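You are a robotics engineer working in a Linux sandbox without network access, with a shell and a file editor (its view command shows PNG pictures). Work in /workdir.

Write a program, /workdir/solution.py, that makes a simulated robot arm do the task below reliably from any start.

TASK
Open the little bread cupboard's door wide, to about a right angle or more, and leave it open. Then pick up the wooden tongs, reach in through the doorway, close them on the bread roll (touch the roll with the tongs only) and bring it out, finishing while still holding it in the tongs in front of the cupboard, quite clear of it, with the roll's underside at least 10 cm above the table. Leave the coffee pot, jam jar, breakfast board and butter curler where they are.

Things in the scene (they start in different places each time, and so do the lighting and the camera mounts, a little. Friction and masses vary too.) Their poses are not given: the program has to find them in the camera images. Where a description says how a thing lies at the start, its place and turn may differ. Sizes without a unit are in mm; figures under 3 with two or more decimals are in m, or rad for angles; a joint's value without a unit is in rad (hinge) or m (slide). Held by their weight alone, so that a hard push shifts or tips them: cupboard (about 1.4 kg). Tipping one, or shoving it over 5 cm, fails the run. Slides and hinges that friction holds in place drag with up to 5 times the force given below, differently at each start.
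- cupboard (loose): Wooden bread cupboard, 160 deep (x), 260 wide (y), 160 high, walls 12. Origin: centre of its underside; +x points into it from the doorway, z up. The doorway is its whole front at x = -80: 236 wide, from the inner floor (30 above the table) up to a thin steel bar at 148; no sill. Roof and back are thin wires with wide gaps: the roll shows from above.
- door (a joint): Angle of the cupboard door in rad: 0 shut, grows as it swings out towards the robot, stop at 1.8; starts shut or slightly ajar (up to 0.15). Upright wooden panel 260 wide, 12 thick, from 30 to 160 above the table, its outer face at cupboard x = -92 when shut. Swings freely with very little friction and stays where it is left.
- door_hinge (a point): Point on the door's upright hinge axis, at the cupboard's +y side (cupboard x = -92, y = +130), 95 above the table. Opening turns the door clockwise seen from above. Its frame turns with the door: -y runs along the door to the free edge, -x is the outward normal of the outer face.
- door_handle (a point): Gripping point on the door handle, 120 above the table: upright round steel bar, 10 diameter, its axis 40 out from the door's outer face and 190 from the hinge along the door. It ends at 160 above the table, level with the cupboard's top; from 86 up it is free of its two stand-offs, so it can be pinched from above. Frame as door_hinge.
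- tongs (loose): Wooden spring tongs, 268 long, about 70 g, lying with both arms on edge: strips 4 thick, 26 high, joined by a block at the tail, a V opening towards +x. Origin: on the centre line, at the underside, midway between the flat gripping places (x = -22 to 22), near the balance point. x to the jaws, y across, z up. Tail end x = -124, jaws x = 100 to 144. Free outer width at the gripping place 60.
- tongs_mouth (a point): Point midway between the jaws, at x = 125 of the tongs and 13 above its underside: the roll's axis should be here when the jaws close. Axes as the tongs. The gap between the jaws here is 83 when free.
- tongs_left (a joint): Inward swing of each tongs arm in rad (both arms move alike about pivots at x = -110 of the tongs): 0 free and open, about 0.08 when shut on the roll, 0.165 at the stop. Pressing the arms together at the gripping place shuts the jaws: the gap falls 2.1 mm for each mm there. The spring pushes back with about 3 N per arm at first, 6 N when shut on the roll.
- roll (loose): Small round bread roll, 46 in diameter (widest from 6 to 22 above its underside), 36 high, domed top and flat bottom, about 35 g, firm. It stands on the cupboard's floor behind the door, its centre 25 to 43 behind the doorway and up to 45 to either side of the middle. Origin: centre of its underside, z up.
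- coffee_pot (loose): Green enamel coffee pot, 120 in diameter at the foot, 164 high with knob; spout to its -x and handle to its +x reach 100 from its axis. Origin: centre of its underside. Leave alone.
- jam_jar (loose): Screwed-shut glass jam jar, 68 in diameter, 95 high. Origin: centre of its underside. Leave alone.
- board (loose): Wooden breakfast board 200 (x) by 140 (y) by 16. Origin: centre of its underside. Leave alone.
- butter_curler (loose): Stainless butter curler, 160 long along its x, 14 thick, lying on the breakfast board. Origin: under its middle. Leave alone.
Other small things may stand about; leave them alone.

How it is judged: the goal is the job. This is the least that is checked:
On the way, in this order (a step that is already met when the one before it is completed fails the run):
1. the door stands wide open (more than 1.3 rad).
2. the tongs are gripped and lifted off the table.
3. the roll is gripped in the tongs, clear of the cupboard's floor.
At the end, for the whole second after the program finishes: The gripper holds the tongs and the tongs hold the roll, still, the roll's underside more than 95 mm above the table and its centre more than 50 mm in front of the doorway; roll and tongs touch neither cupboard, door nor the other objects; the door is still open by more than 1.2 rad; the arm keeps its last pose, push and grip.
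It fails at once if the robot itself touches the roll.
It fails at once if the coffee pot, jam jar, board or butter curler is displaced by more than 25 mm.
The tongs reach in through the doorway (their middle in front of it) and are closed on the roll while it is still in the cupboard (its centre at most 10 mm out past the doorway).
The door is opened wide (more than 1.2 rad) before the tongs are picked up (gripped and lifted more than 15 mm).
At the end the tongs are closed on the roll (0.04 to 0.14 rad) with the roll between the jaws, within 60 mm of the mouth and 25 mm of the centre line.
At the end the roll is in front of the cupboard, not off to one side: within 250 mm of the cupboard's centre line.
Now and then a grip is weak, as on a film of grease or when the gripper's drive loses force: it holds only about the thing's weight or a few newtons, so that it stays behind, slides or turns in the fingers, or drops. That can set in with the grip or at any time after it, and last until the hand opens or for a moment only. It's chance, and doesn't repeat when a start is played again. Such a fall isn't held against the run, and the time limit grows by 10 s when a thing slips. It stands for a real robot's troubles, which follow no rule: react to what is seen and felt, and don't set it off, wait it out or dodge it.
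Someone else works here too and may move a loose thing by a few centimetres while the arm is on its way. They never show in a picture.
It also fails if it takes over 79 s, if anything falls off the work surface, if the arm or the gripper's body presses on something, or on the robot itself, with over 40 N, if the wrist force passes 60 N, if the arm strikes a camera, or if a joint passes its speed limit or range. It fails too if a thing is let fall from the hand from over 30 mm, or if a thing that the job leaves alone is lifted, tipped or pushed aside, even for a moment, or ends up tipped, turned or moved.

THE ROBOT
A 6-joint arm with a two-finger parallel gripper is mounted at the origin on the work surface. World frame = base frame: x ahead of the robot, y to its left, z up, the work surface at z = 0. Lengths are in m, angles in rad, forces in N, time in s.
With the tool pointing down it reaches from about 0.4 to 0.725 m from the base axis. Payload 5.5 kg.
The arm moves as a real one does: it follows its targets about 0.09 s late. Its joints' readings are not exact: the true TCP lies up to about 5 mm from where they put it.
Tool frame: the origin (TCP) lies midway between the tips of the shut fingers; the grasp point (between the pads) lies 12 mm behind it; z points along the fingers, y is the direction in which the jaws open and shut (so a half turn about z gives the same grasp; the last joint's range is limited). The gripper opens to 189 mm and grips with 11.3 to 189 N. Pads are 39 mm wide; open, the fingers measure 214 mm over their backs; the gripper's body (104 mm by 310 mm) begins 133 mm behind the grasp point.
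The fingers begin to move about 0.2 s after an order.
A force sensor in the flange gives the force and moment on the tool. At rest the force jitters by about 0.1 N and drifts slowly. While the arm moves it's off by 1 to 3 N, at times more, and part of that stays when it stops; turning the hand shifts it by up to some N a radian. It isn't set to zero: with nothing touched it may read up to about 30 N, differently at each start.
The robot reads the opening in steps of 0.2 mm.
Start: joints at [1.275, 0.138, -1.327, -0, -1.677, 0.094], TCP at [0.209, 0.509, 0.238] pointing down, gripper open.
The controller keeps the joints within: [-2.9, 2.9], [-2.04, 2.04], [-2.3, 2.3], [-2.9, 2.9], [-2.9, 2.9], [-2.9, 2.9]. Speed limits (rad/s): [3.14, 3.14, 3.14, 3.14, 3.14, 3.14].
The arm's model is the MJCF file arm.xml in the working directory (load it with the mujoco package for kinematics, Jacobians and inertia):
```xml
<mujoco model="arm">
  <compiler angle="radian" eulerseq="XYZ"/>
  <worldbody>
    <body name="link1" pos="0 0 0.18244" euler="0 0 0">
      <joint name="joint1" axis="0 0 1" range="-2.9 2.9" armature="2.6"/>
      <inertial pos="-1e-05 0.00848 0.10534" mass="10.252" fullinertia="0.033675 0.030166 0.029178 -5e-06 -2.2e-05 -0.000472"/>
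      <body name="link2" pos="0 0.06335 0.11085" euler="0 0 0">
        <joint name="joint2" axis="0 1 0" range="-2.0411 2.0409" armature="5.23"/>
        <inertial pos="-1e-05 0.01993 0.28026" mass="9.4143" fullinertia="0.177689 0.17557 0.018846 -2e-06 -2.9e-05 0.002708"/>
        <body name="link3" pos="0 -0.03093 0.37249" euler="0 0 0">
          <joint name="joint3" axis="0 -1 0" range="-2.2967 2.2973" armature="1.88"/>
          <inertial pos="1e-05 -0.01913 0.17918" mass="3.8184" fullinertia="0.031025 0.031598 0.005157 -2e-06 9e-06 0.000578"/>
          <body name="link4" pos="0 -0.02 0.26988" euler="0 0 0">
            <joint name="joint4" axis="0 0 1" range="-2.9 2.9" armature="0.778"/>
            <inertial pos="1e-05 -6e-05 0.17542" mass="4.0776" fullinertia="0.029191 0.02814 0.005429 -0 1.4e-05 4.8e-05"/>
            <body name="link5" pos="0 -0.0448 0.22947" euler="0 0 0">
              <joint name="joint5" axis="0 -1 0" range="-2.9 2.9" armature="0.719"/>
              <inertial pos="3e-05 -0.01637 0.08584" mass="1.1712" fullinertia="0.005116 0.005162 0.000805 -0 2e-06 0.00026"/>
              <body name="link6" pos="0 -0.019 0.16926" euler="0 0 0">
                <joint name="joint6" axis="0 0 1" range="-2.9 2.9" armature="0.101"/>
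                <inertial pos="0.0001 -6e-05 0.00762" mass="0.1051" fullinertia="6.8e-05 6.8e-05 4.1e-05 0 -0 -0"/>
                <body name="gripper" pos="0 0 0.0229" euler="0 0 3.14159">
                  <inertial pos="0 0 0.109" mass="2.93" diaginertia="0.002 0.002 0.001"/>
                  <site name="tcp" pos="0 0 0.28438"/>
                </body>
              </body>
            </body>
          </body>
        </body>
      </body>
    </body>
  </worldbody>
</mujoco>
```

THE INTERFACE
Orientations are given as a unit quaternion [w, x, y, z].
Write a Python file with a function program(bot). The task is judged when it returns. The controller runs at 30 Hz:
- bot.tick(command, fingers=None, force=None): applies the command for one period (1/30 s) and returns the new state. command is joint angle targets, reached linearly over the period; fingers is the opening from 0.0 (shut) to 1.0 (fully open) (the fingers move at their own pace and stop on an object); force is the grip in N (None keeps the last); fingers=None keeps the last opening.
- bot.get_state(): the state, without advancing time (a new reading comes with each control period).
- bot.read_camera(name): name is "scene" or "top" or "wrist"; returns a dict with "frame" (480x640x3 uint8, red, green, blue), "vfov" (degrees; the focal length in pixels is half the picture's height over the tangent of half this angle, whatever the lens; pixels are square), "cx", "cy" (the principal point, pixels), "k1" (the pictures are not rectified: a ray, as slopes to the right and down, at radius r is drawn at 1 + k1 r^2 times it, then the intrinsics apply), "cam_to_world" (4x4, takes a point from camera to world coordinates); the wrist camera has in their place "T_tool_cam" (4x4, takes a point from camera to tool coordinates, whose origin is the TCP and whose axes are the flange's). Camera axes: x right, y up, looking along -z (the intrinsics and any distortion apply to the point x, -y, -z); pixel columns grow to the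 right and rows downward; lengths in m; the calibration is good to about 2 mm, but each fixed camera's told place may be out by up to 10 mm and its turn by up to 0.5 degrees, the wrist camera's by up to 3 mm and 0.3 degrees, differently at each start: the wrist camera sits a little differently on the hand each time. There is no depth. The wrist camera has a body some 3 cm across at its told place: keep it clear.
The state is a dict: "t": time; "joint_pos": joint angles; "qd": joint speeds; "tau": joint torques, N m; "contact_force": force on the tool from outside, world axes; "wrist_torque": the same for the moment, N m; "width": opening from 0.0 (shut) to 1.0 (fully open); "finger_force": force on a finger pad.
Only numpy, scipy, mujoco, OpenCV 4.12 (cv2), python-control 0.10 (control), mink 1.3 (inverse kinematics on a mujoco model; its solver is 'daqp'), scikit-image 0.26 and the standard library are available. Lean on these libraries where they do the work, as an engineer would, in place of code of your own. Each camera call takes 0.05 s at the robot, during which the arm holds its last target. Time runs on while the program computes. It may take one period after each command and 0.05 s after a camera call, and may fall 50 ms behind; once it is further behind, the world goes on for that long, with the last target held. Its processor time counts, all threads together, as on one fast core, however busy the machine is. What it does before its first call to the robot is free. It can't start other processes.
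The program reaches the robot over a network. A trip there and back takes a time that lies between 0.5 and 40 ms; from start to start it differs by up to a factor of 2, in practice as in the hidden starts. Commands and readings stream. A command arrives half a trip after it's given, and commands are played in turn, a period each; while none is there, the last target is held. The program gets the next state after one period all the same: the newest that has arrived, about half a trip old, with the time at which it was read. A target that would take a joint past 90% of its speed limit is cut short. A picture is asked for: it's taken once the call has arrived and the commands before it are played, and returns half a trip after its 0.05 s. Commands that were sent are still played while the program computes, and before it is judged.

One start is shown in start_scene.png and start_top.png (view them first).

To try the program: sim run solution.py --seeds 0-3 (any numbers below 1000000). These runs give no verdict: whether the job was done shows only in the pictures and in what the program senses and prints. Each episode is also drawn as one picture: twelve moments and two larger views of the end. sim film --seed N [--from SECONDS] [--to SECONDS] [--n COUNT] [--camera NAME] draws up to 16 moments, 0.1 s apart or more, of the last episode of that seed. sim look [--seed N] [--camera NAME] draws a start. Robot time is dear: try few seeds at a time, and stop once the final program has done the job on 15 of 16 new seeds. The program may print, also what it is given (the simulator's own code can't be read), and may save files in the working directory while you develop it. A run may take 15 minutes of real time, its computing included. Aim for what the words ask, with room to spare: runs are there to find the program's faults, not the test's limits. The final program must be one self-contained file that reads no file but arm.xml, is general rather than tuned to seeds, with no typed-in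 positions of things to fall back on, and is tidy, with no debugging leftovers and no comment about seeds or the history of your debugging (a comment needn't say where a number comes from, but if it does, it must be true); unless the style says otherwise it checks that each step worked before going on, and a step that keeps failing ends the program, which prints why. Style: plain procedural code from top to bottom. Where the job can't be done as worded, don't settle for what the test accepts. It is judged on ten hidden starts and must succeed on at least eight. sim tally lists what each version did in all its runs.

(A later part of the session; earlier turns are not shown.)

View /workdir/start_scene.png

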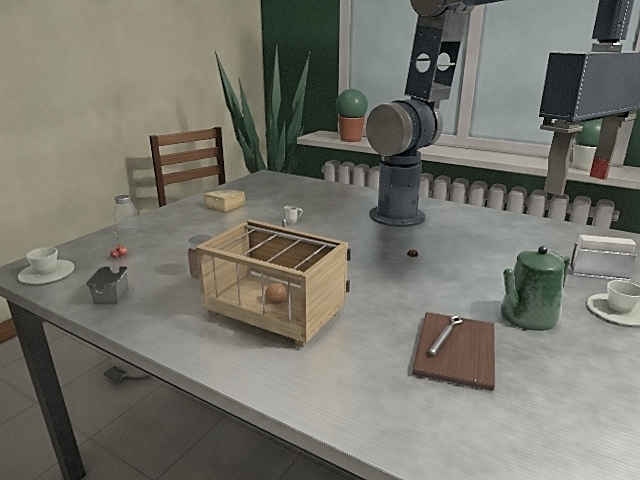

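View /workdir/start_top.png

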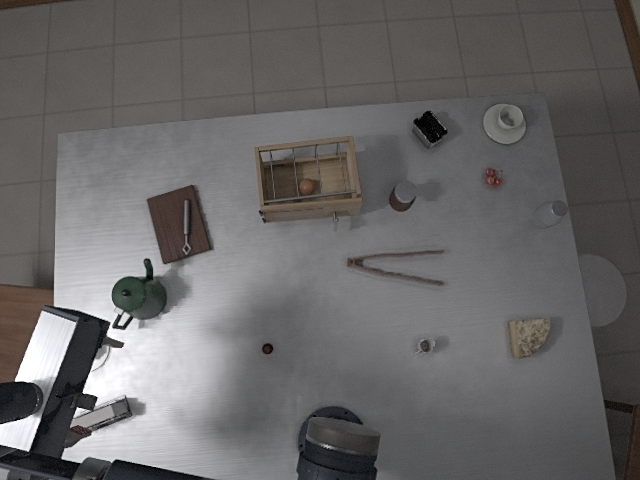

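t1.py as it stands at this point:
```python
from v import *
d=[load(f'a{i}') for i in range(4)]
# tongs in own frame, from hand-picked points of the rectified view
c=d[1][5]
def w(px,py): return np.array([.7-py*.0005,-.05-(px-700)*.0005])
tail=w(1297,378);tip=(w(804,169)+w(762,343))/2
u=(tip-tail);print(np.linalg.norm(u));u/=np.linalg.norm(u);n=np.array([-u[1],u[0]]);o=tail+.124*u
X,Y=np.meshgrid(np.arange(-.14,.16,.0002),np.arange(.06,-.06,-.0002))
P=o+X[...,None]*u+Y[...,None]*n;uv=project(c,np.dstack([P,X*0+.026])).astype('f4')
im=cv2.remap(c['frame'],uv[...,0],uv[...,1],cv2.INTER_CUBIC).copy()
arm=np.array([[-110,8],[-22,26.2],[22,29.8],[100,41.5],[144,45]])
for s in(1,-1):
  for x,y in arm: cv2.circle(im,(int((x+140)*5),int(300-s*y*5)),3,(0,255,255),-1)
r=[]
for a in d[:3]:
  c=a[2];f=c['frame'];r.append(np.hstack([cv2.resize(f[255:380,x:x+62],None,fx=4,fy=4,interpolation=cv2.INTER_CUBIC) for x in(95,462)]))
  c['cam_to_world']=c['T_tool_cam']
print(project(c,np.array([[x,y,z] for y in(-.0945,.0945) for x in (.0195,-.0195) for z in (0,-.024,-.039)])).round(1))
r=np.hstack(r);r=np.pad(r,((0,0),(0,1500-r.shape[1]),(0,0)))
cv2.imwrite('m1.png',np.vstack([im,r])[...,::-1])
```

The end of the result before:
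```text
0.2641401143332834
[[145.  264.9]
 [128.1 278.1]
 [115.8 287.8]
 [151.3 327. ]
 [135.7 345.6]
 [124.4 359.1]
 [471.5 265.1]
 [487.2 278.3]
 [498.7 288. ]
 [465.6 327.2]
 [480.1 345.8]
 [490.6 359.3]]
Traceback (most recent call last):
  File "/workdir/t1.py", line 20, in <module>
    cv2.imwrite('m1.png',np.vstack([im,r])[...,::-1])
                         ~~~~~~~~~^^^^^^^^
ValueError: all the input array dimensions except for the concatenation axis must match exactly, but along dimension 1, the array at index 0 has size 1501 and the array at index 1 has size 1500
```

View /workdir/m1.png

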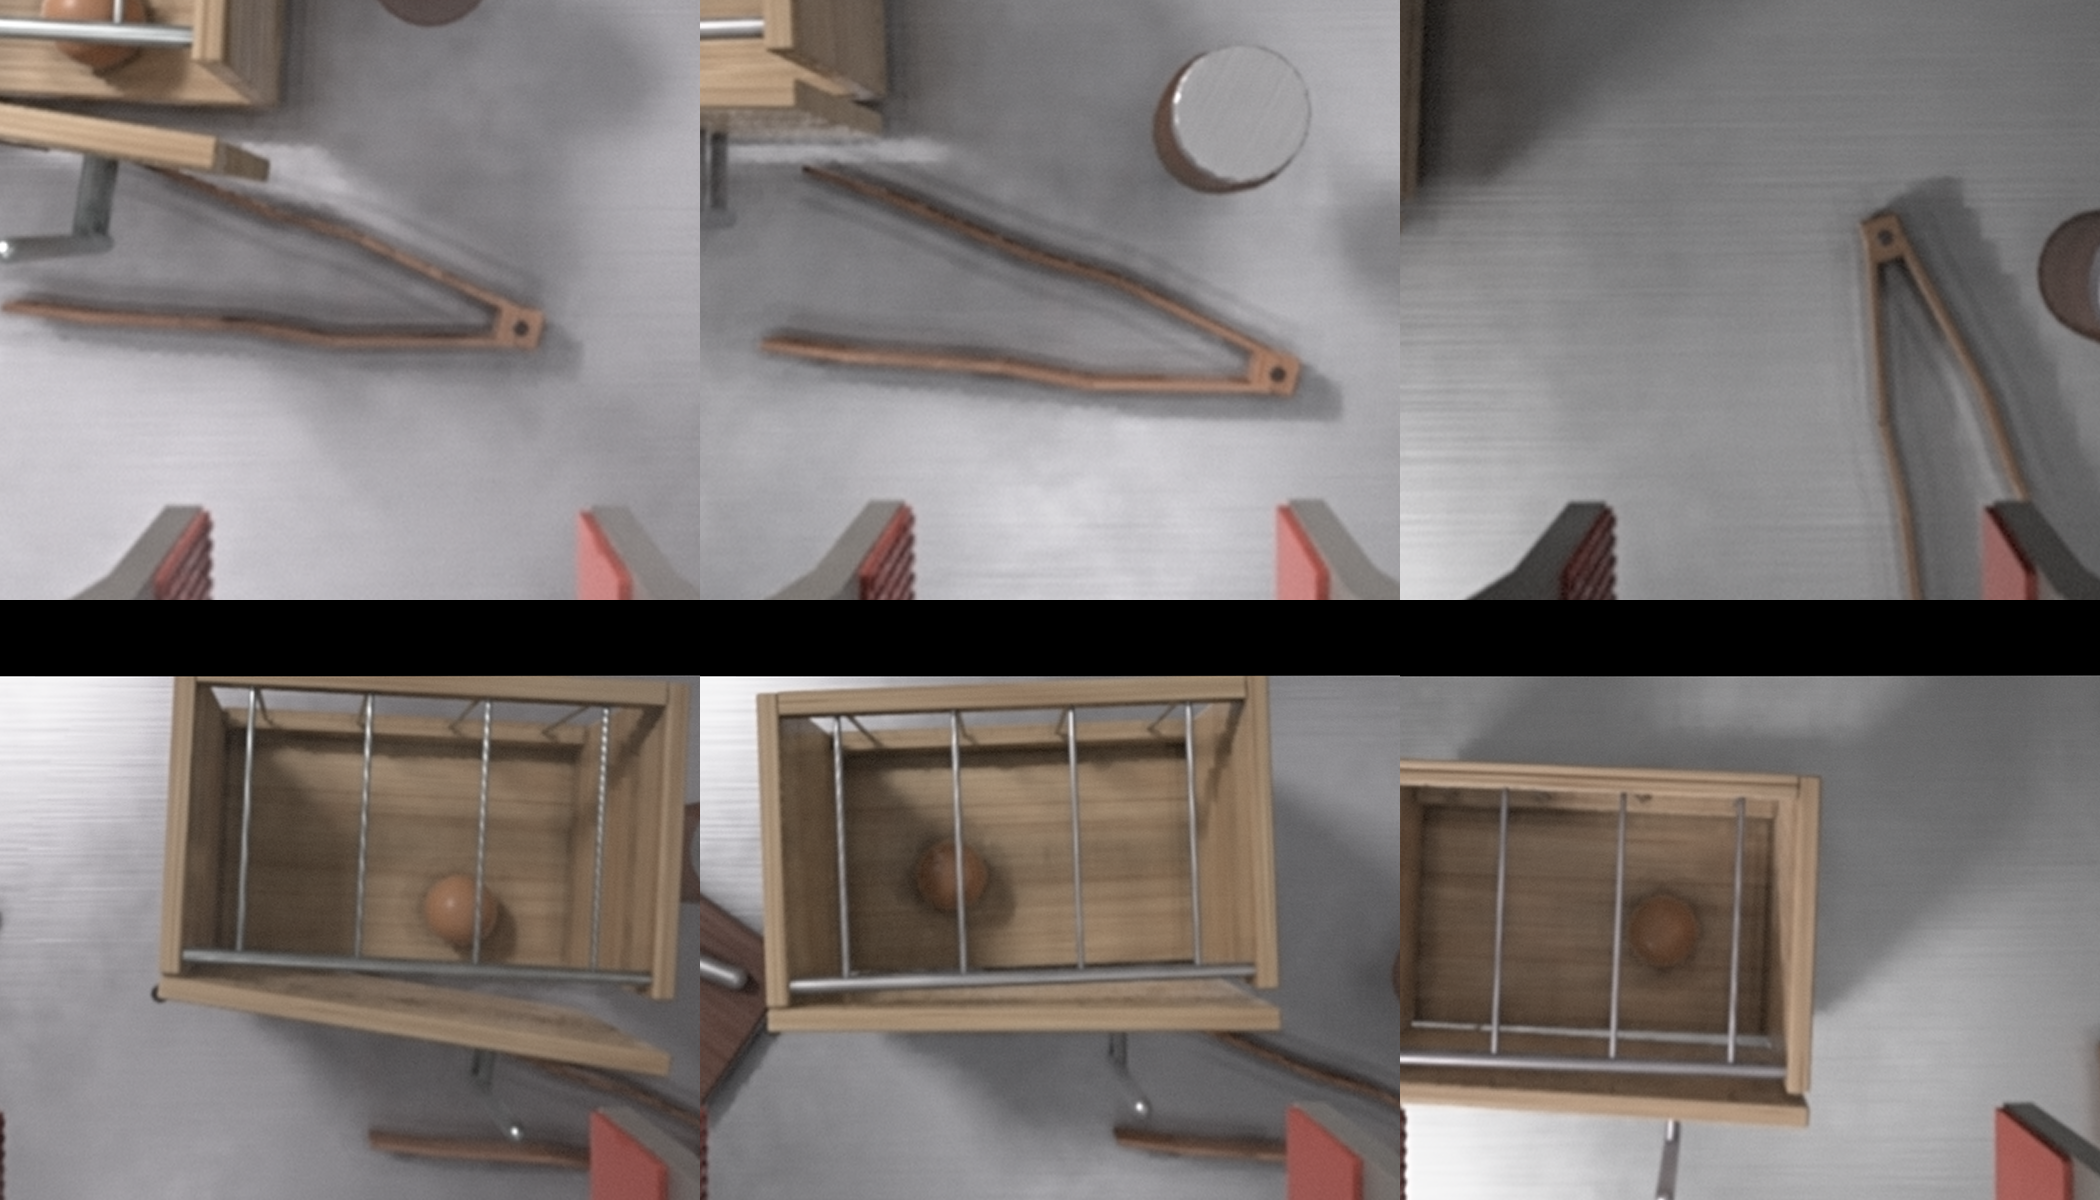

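```bash
cd /workdir; sed -i 's/1500-r/im.shape[1]-r/' t1.py; python t1.py >/dev/null
```

View /workdir/m1.png

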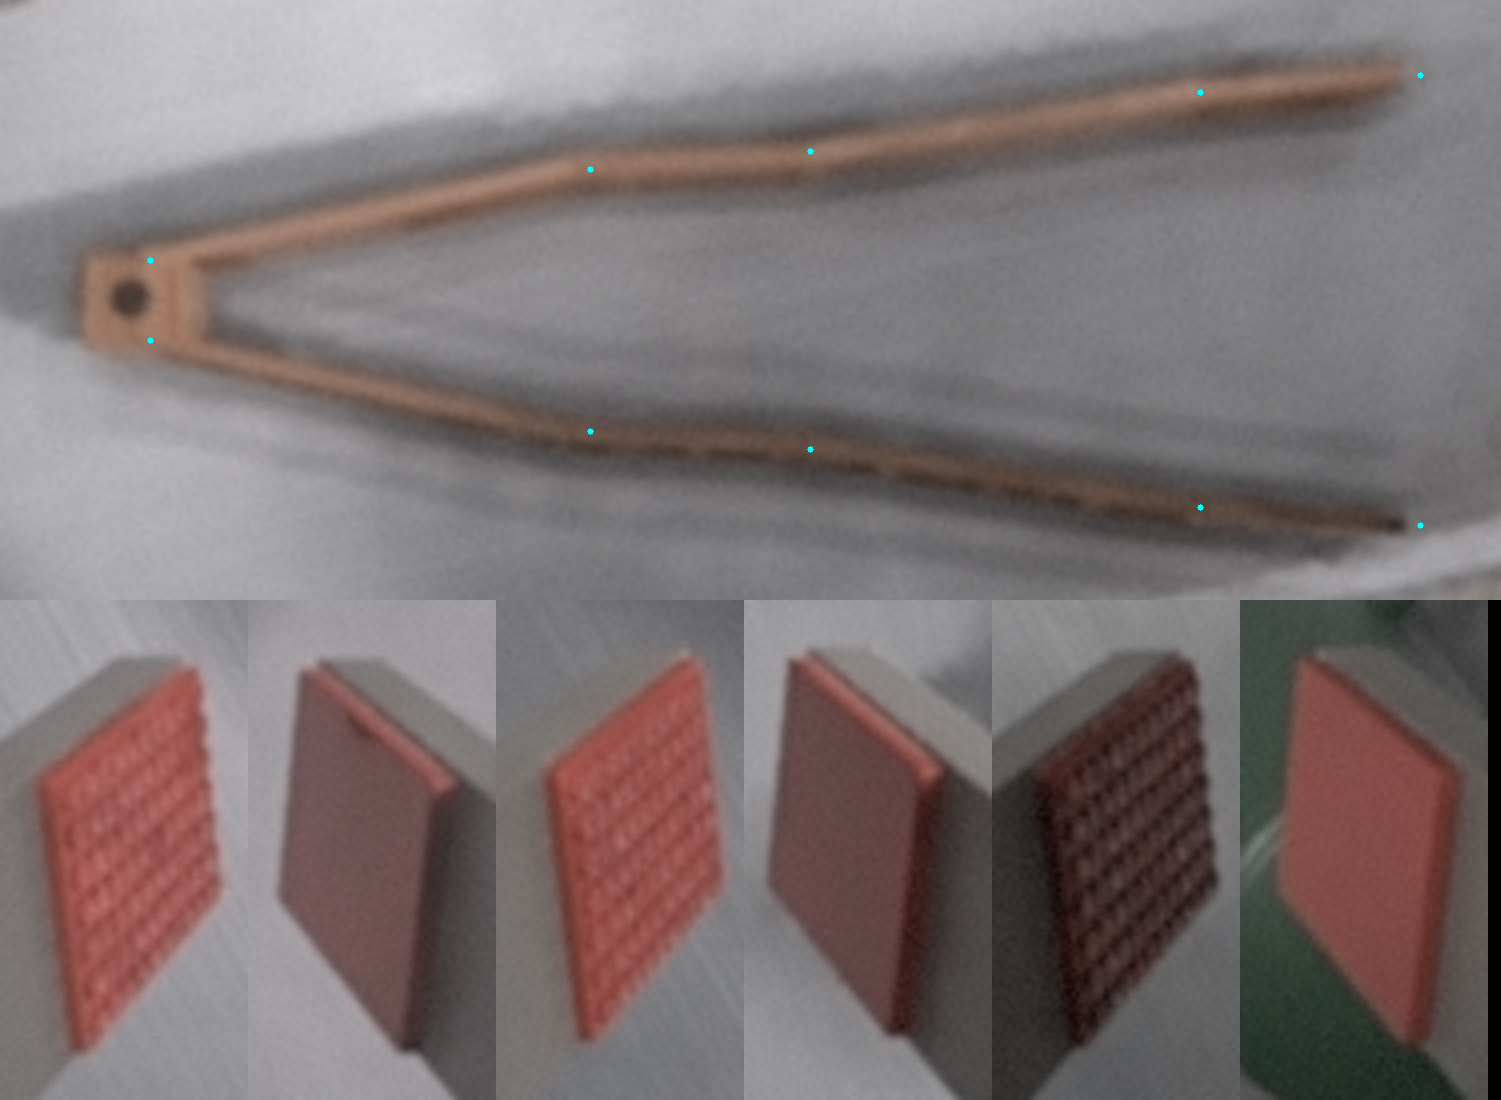

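```bash
cd /workdir; cat > part1.py <<'E'
"""Open the bread cupboard, pick up the tongs and bring the roll out with them.

Things are found by fitting their outlines to colour ratios of the pictures, in which
wood and bread stand out from steel whatever the light. The hand always points down, so
its pose is (x, y, z, yaw); its own x axis points to the side the wrist camera is on.
A thing's pose is (x, y, z, yaw, pitch, joint), where joint is the door's angle for the
cupboard and the arms' swing for the tongs. Lengths are in m, angles in rad.
"""
import cv2
import mink
import mujoco
import numpy as np
from scipy.ndimage import map_coordinates
from scipy.optimize import minimize

X, Y, Z, YAW, PITCH, JOINT = range(6)

# Robot
RATE = 30
FULL_OPENING = 0.189
WRIST_LIMIT = 2.8
CAMERA_AHEAD = 0.094
BODY_HALF = np.array([0.052, 0.155])
FLIP = np.diag([1.0, -1.0, -1.0, 1.0])          # tool frame <-> hand frame with z up

# Cupboard, in its own frame
TOP = 0.160
FLOOR = 0.030
DOORWAY = -0.080
HINGE = np.array([-0.092, 0.130, 0.0])
HANDLE = np.array([-0.040, -0.190, 0.0])        # from the hinge, in the door's frame
BAR = ([-0.073, -0.110, 0.153], [-0.073, 0.110, 0.153])
WIRES = [([-0.060, y, 0.154], [0.060, y, 0.154]) for y in (-0.0885, -0.0295, 0.0295, 0.0885)]

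# Tongs, in their own frame
ARM_X = [-0.110, -0.022, 0.022, 0.100, 0.144]   # centre line of the left arm when free
ARM_Y = [0.008, 0.027, 0.029, 0.0415, 0.045]
MOUTH = np.array([0.125, 0.0, 0.0])
TONGS_WIDTH = 0.060
ROLL_RADIUS = 0.023

MODEL = mujoco.MjModel.from_xml_path("arm.xml")
ARM = mink.Configuration(MODEL)
TCP_TASK = mink.FrameTask("tcp", "site", position_cost=1.0, orientation_cost=1.0, lm_damping=1e-6)


# ---------------------------------------------------------------- geometry

def frame(pose):
    """4x4 matrix of a pose; positive pitch dips the +x end."""
    c, s = np.cos(pose[YAW]), np.sin(pose[YAW])
    cp, sp = (np.cos(pose[PITCH]), np.sin(pose[PITCH])) if len(pose) > PITCH else (1.0, 0.0)
    return np.array([[c * cp, -s, c * sp, pose[X]],
                     [s * cp, c, s * sp, pose[Y]],
                     [-sp, 0.0, cp, pose[Z]],
                     [0.0, 0.0, 0.0, 1.0]])


def to_world(pose, points):
    matrix = frame(pose)
    return np.asarray(points) @ matrix[:3, :3].T + matrix[:3, 3]


def to_local(pose, points):
    matrix = frame(pose)
    return (np.asarray(points) - matrix[:3, 3]) @ matrix[:3, :3]


def wrap(angle):
    return (angle + np.pi) % (2 * np.pi) - np.pi


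def door_pose(cupboard):
    return np.array([*to_world(cupboard, HINGE), cupboard[YAW] - cupboard[JOINT]])


def hand_frame(joints):
    ARM.update(joints)
    return ARM.get_transform_frame_to_world("tcp", "site").as_matrix() @ FLIP


def solve_joints(pose, joints, steps):
    ARM.update(joints)
    TCP_TASK.set_target(mink.SE3.from_matrix(frame(pose) @ FLIP))
    for _ in range(steps):
        ARM.integrate_inplace(mink.solve_ik(ARM, [TCP_TASK], 1.0, "daqp", 1e-6), 1.0)
    if np.linalg.norm(TCP_TASK.compute_error(ARM)) > 0.002:
        raise RuntimeError(f"the hand cannot reach {np.round(pose, 3)}")
    return ARM.q.copy()


def neutral_yaw(point):
    """The hand's yaw over a point when the last joint is at zero."""
    return np.arctan2(point[Y], point[X]) + np.arcsin(0.051 / np.hypot(point[X], point[Y]))


# ---------------------------------------------------------------- outlines
# An outline is an array of point pairs; the first of each should show more colour
# than the second.

def pairs_along(start, end, count, inside, outside):
    line = np.linspace(start, end, count)
    return np.stack([line + inside, line + outside], axis=1)


def cupboard_outline(_):
    dx, dy = np.array([0.004, 0, 0]), np.array([0, 0.004, 0])
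    parts = [pairs_along([0.08, -0.125, TOP], [0.08, 0.125, TOP], 30, -dx, dx)]
    for side in (1, -1):
        parts.append(pairs_along([-0.075, 0.13 * side, TOP], [0.075, 0.13 * side, TOP], 20,
                                 -side * dy, side * dy))
        parts.append(pairs_along(*BAR, 24, 2 * side * dx, 0))
        parts += [pairs_along(*wire, 10, 1.5 * side * dy, 0) for wire in WIRES]
    return np.concatenate(parts)


def door_outline(angle):
    """Top edge of the door's outer face, in the cupboard's frame."""
    edge = np.concatenate([pairs_along([0, -0.04, TOP], [0, -0.25, TOP], 40, [d, 0, 0], [-d, 0, 0])
                           for d in (0.003, 0.007)])
    return to_world([*HINGE, -angle], edge)


def tongs_outline(swing):
    x = np.linspace(-0.090, 0.138, 39)
    arm = np.stack([x, np.interp(x, ARM_X, ARM_Y) - swing * (x - ARM_X[0]), 0 * x + 0.013], axis=1)
    tip = arm[-1] + [0.002, 0, 0]
    left = np.concatenate([np.stack([arm, arm + [0, 0.009, 0]], axis=1),
                           np.stack([arm, arm - [0, 0.009, 0]], axis=1),
                           pairs_along(tip, tip + [0, 0, 0.010], 6, 0, [0.008, 0, 0]),
                           pairs_along([-0.120, 0, 0.02], [-0.120, 0.005, 0.02], 4, 0, [-0.008, 0, 0])])
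    return np.concatenate([left, left * [1, -1, 1]])


def roll_outline(_):
    turn = np.linspace(0, 2 * np.pi, 40, endpoint=False)
    ring = np.stack([np.cos(turn), np.sin(turn), 0 * turn], axis=1)
    return np.concatenate([np.stack([ring * (ROLL_RADIUS - inset), ring * (ROLL_RADIUS + outset)], axis=1)
                           for inset, outset in ((0.003, 0.003), (0.008, 0.005))]) + [0, 0, 0.016]


# ---------------------------------------------------------------- vision

def project(view, points):
    local = (points - view["camera"][:3, 3]) @ view["camera"][:3, :3]
    slopes = local[..., :2] * [1, -1] / np.maximum(-local[..., 2:], 0.01)
    radius2 = np.minimum((slopes ** 2).sum(-1, keepdims=True), 2.0)
    return view["centre"] + view["focal"] * slopes * (1 + view["k1"] * radius2)


def sample(image, pixels):
    return map_coordinates(image, [pixels[..., 1], pixels[..., 0]], order=1, mode="nearest")


def box_corners(low, high):
    return np.array([[x, y, z] for x in (low[X], high[X]) for y in (low[Y], high[Y]) for z in (low[Z], high[Z])])


def hide(view, corners):
    """Mark whatever lies behind a convex body as not seen."""
    cv2.fillConvexPoly(view["seen"], cv2.convexHull(np.round(project(view, corners)).astype(np.int32)), 0.0)


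def make_view(shot, camera):
    """Colour maps of a picture: "wood" is red over blue, "crust" red over green."""
    logs = np.log(cv2.GaussianBlur(shot["frame"].astype(np.float32), (0, 0), 1.0) + 6)
    wood, crust = logs[..., 0] - logs[..., 2], logs[..., 0] - logs[..., 1]
    seen = np.zeros_like(wood)
    seen[4:-4, 4:-4] = 1
    return {"camera": camera, "centre": np.array([shot["cx"], shot["cy"]]), "k1": shot["k1"],
            "focal": len(wood) / 2 / np.tan(np.radians(shot["vfov"]) / 2), "seen": seen,
            "wood": np.clip(wood - np.percentile(wood[::8, ::8], 30), 0, 0.6),
            "crust": np.clip(crust - np.percentile(crust[::8, ::8], 30), 0, 0.7)}


def contrast(view, colour, pairs):
    """Mean step in colour over the visible pairs; counts for less if few are visible."""
    pixels = project(view, pairs)
    values = sample(view[colour], pixels)
    seen = sample(view["seen"], pixels).min(axis=1)
    return (seen * (values[:, 0] - values[:, 1])).sum() / max(seen.sum(), 0.3 * len(pairs))


def search(view, colour, pairs, centre, reach, yaws, cell):
    """Best pose of a flat-lying outline within reach of centre, by correlation on a level grid."""
    half = int(np.abs(pairs[..., :2]).max() * 1.45 / cell) + 1
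    span = int(reach / cell)
    axis = np.arange(-span - half, span + half + 1) * cell
    grid = np.stack(np.meshgrid(centre[X] + axis, centre[Y] + axis, centre[Z] + pairs[..., Z].mean(),
                                indexing="ij"), axis=-1)[:, :, 0]
    pixels = project(view, grid).astype(np.float32)
    flat = cv2.remap(view[colour] * view["seen"], pixels, None, cv2.INTER_LINEAR)
    flat = cv2.GaussianBlur(flat, (0, 0), 0.8)
    best, pose = -np.inf, None
    for yaw in yaws:
        cells = np.round(to_world([0, 0, 0, yaw], pairs)[..., :2] / cell).astype(int) + half
        kernel = np.zeros((2 * half + 1, 2 * half + 1), np.float32)
        np.add.at(kernel, (cells[..., 0], cells[..., 1]), [1, -1])
        _, score, _, (j, i) = cv2.minMaxLoc(cv2.matchTemplate(flat, kernel, cv2.TM_CCORR))
        if score > best:
            best = score
            pose = np.array([centre[X] + (i - span) * cell, centre[Y] + (j - span) * cell, centre[Z], yaw, 0, 0])
    return pose


def refine(view, colour, outline, pose, free):
    """Adjust the free entries of a pose for most contrast. Returns the pose and that contrast."""
    steps = np.array([0.003, 0.003, 0.005, 0.02, 0.04, 0.01])[free]
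    fixed = None if JOINT in free else outline(pose[JOINT])

    def moved(change):
        result = np.array(pose, float)
        result[free] += change * steps
        return result

    def cost(change):
        trial = moved(change)
        return -contrast(view, colour, to_world(trial, outline(trial[JOINT]) if fixed is None else fixed))

    simplex = np.vstack([np.zeros(len(free)), np.eye(len(free))])
    fit = minimize(cost, simplex[0], method="Nelder-Mead",
                   options={"initial_simplex": simplex, "xatol": 0.03, "fatol": 1e-4, "maxfev": 400})
    return moved(fit.x), -fit.fun

E
cat > t2.py <<'E'
import time,pickle,sys
exec(open('part1.py').read())
d=[pickle.load(open(f'data/a{i}.pk','rb')) for i in range(4)]
out=[]
def draw(im,v,pairs):
    for p in project(v,pairs.mean(1) if 0 else pairs[:,0]): cv2.circle(im,tuple(int(x*16) for x in p),14,(0,255,0),-1,cv2.LINE_AA,4)
for a in d:
    t=time.time();v=make_view(a[0],a[0]['cam_to_world']);im=a[0]['frame'].copy()
    c=search(v,'wood',cupboard_outline(0),[.65,0,0],.35,np.arange(-.7,.71,.05),.004);c,s=refine(v,'wood',cupboard_outline,c,[X,Y,YAW]);print('top cup',c.round(4),s,time.time()-t);draw(im,v,to_world(c,cupboard_outline(0)))
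    t=time.time();g=search(v,'wood',tongs_outline(0),[.5,0,0],.5,np.arange(-np.pi,np.pi,.06),.004);g,s=refine(v,'wood',tongs_outline,g,[X,Y,YAW]);print('top tongs',g.round(4),s,time.time()-t);draw(im,v,to_world(g,tongs_outline(0)))
    t=time.time();v=make_view(a[3],a[3]['cam_to_world']);im2=a[3]['frame'].copy()
    c=search(v,'wood',cupboard_outline(0),c,.05,c[3]+np.arange(-.2,.21,.025),.003);c,s=refine(v,'wood',cupboard_outline,c,[X,Y,YAW]);print('w cup',c.round(4),s,time.time()-t);draw(im2,v,to_world(c,cupboard_outline(0)))
    print('  z',refine(v,'wood',cupboard_outline,c,[X,Y,Z,YAW]))
    A=np.arange(-.02,1.85,.005);S=[contrast(v,'wood',to_world(c,door_outline(x))) for x in A];c[5]=A[np.argmax(S)];print('door',c[5],max(S));draw(im2,v,to_world(c,door_outline(c[5])))
    draw(im2,v,to_world(door_pose(c),HANDLE+[0,0,.157])[None,None])
    v['crust']=cv2.morphologyEx(v['crust'],cv2.MORPH_CLOSE,np.ones((11,11)))
    r=search(v,'crust',roll_outline(0),to_world(c,[0,0,.03]),.11,[0],.003);r,s=refine(v,'crust',roll_outline,r,[X,Y]);print('roll',to_local(c,r[:3]).round(4),s);draw(im2,v,to_world(r,roll_outline(0)[:40]))
    t=time.time();v=make_view(a[5],a[5]['cam_to_world']);im3=a[5]['frame'].copy()
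    g=search(v,'wood',tongs_outline(0),g,.06,g[3]+np.arange(-.4,.41,.03),.003);g,s=refine(v,'wood',tongs_outline,g,[X,Y,YAW]);print('w tongs',g.round(4),s,time.time()-t);draw(im3,v,to_world(g,tongs_outline(0)))
    out.append(np.hstack([im,im2,im3]))
cv2.imwrite('m1.png',np.vstack(out)[...,::-1])
E
python t2.py; (for s in $(seq 48 130); do sim look --seed $s --camera top >/dev/null; done)
```

View /workdir/m1.png

```text
top cup [ 0.7318 -0.066   0.     -0.058   0.      0.    ] 0.1137271374464035 0.13402366638183594
top tongs [ 0.5347 -0.2006  0.      1.3481  0.      0.    ] 0.1622677594423294 0.29028892517089844
w cup [ 0.7387 -0.0623  0.     -0.052   0.      0.    ] 0.22014424204826355 0.05701923370361328
  z (array([ 0.73922064, -0.06184052,  0.00383461, -0.05213239,  0.        ,
        0.        ]), np.float64(0.22836934030056))
door 0.12500000000000003 0.22348547
roll [-0.0468 -0.0429  0.03  ] 0.0814104899764061
w tongs [ 0.5601 -0.2002  0.      1.3548  0.      0.    ] 0.23624469339847565 0.08441805839538574
top cup [ 0.7239 -0.0065  0.      0.0349  0.      0.    ] 0.10408134758472443 0.11334419250488281
top tongs [ 0.5319 -0.2266  0.      1.3387  0.      0.    ] 0.16812029480934143 0.27683162689208984
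w cup [ 0.7337 -0.0083  0.      0.0345  0.      0.    ] 0.2607742249965668 0.05615544319152832
  z (array([ 7.33835258e-01, -8.32297221e-03,  3.09739316e-04,  3.46571908e-02,
        0.00000000e+00,  0.00000000e+00]), np.float64(0.2608337998390198))
door 0.05500000000000001 0.28600836
roll [-0.0205  0.0421  0.03  ] 0.11619129031896591
w tongs [ 0.5386 -0.23    0.      1.3373  0.      0.    ] 0.3206191062927246 0.08270978927612305
top cup [ 0.6887  0.0752  0.     -0.041   0.      0.    ] 0.08672026544809341 0.11468720436096191
top tongs [ 0.4734 -0.3227  0.     -2.8564  0.      0.    ] 0.10925021767616272 0.28233957290649414
w cup [ 0.6896  0.072   0.     -0.0418  0.      0.    ] 0.28211334347724915 0.05743241310119629
  z (array([ 0.68980199,  0.07158209,  0.00199815, -0.04198951,  0.        ,
        0.        ]), np.float64(0.28501084446907043))
door 0.025000000000000012 0.2740275
roll [-0.0119 -0.0473  0.03  ] 0.11253295838832855
w tongs [ 0.4741 -0.325   0.     -2.8567  0.      0.    ] 0.19781802594661713 0.08015084266662598
top cup [ 0.6664 -0.1415  0.      0.0931  0.      0.    ] 0.11949930340051651 0.11590743064880371
top tongs [ 0.3795 -0.2456  0.     -2.4849  0.      0.    ] 0.09663081914186478 0.2842369079589844
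w cup [ 0.6569 -0.1505  0.      0.1028  0.      0.    ] 0.20252342522144318 0.058110952377319336
  z (array([ 0.65732509, -0.14917884,  0.00325489,  0.10251111,  0.        ,
        0.        ]), np.float64(0.20894230902194977))
door 0.13000000000000003 0.11994982
roll [-0.1335 -0.0454  0.03  ] 0.1788082718849182
w tongs [ 0.3702 -0.253   0.     -2.4731  0.      0.    ] 0.1641787588596344 0.08222031593322754
```

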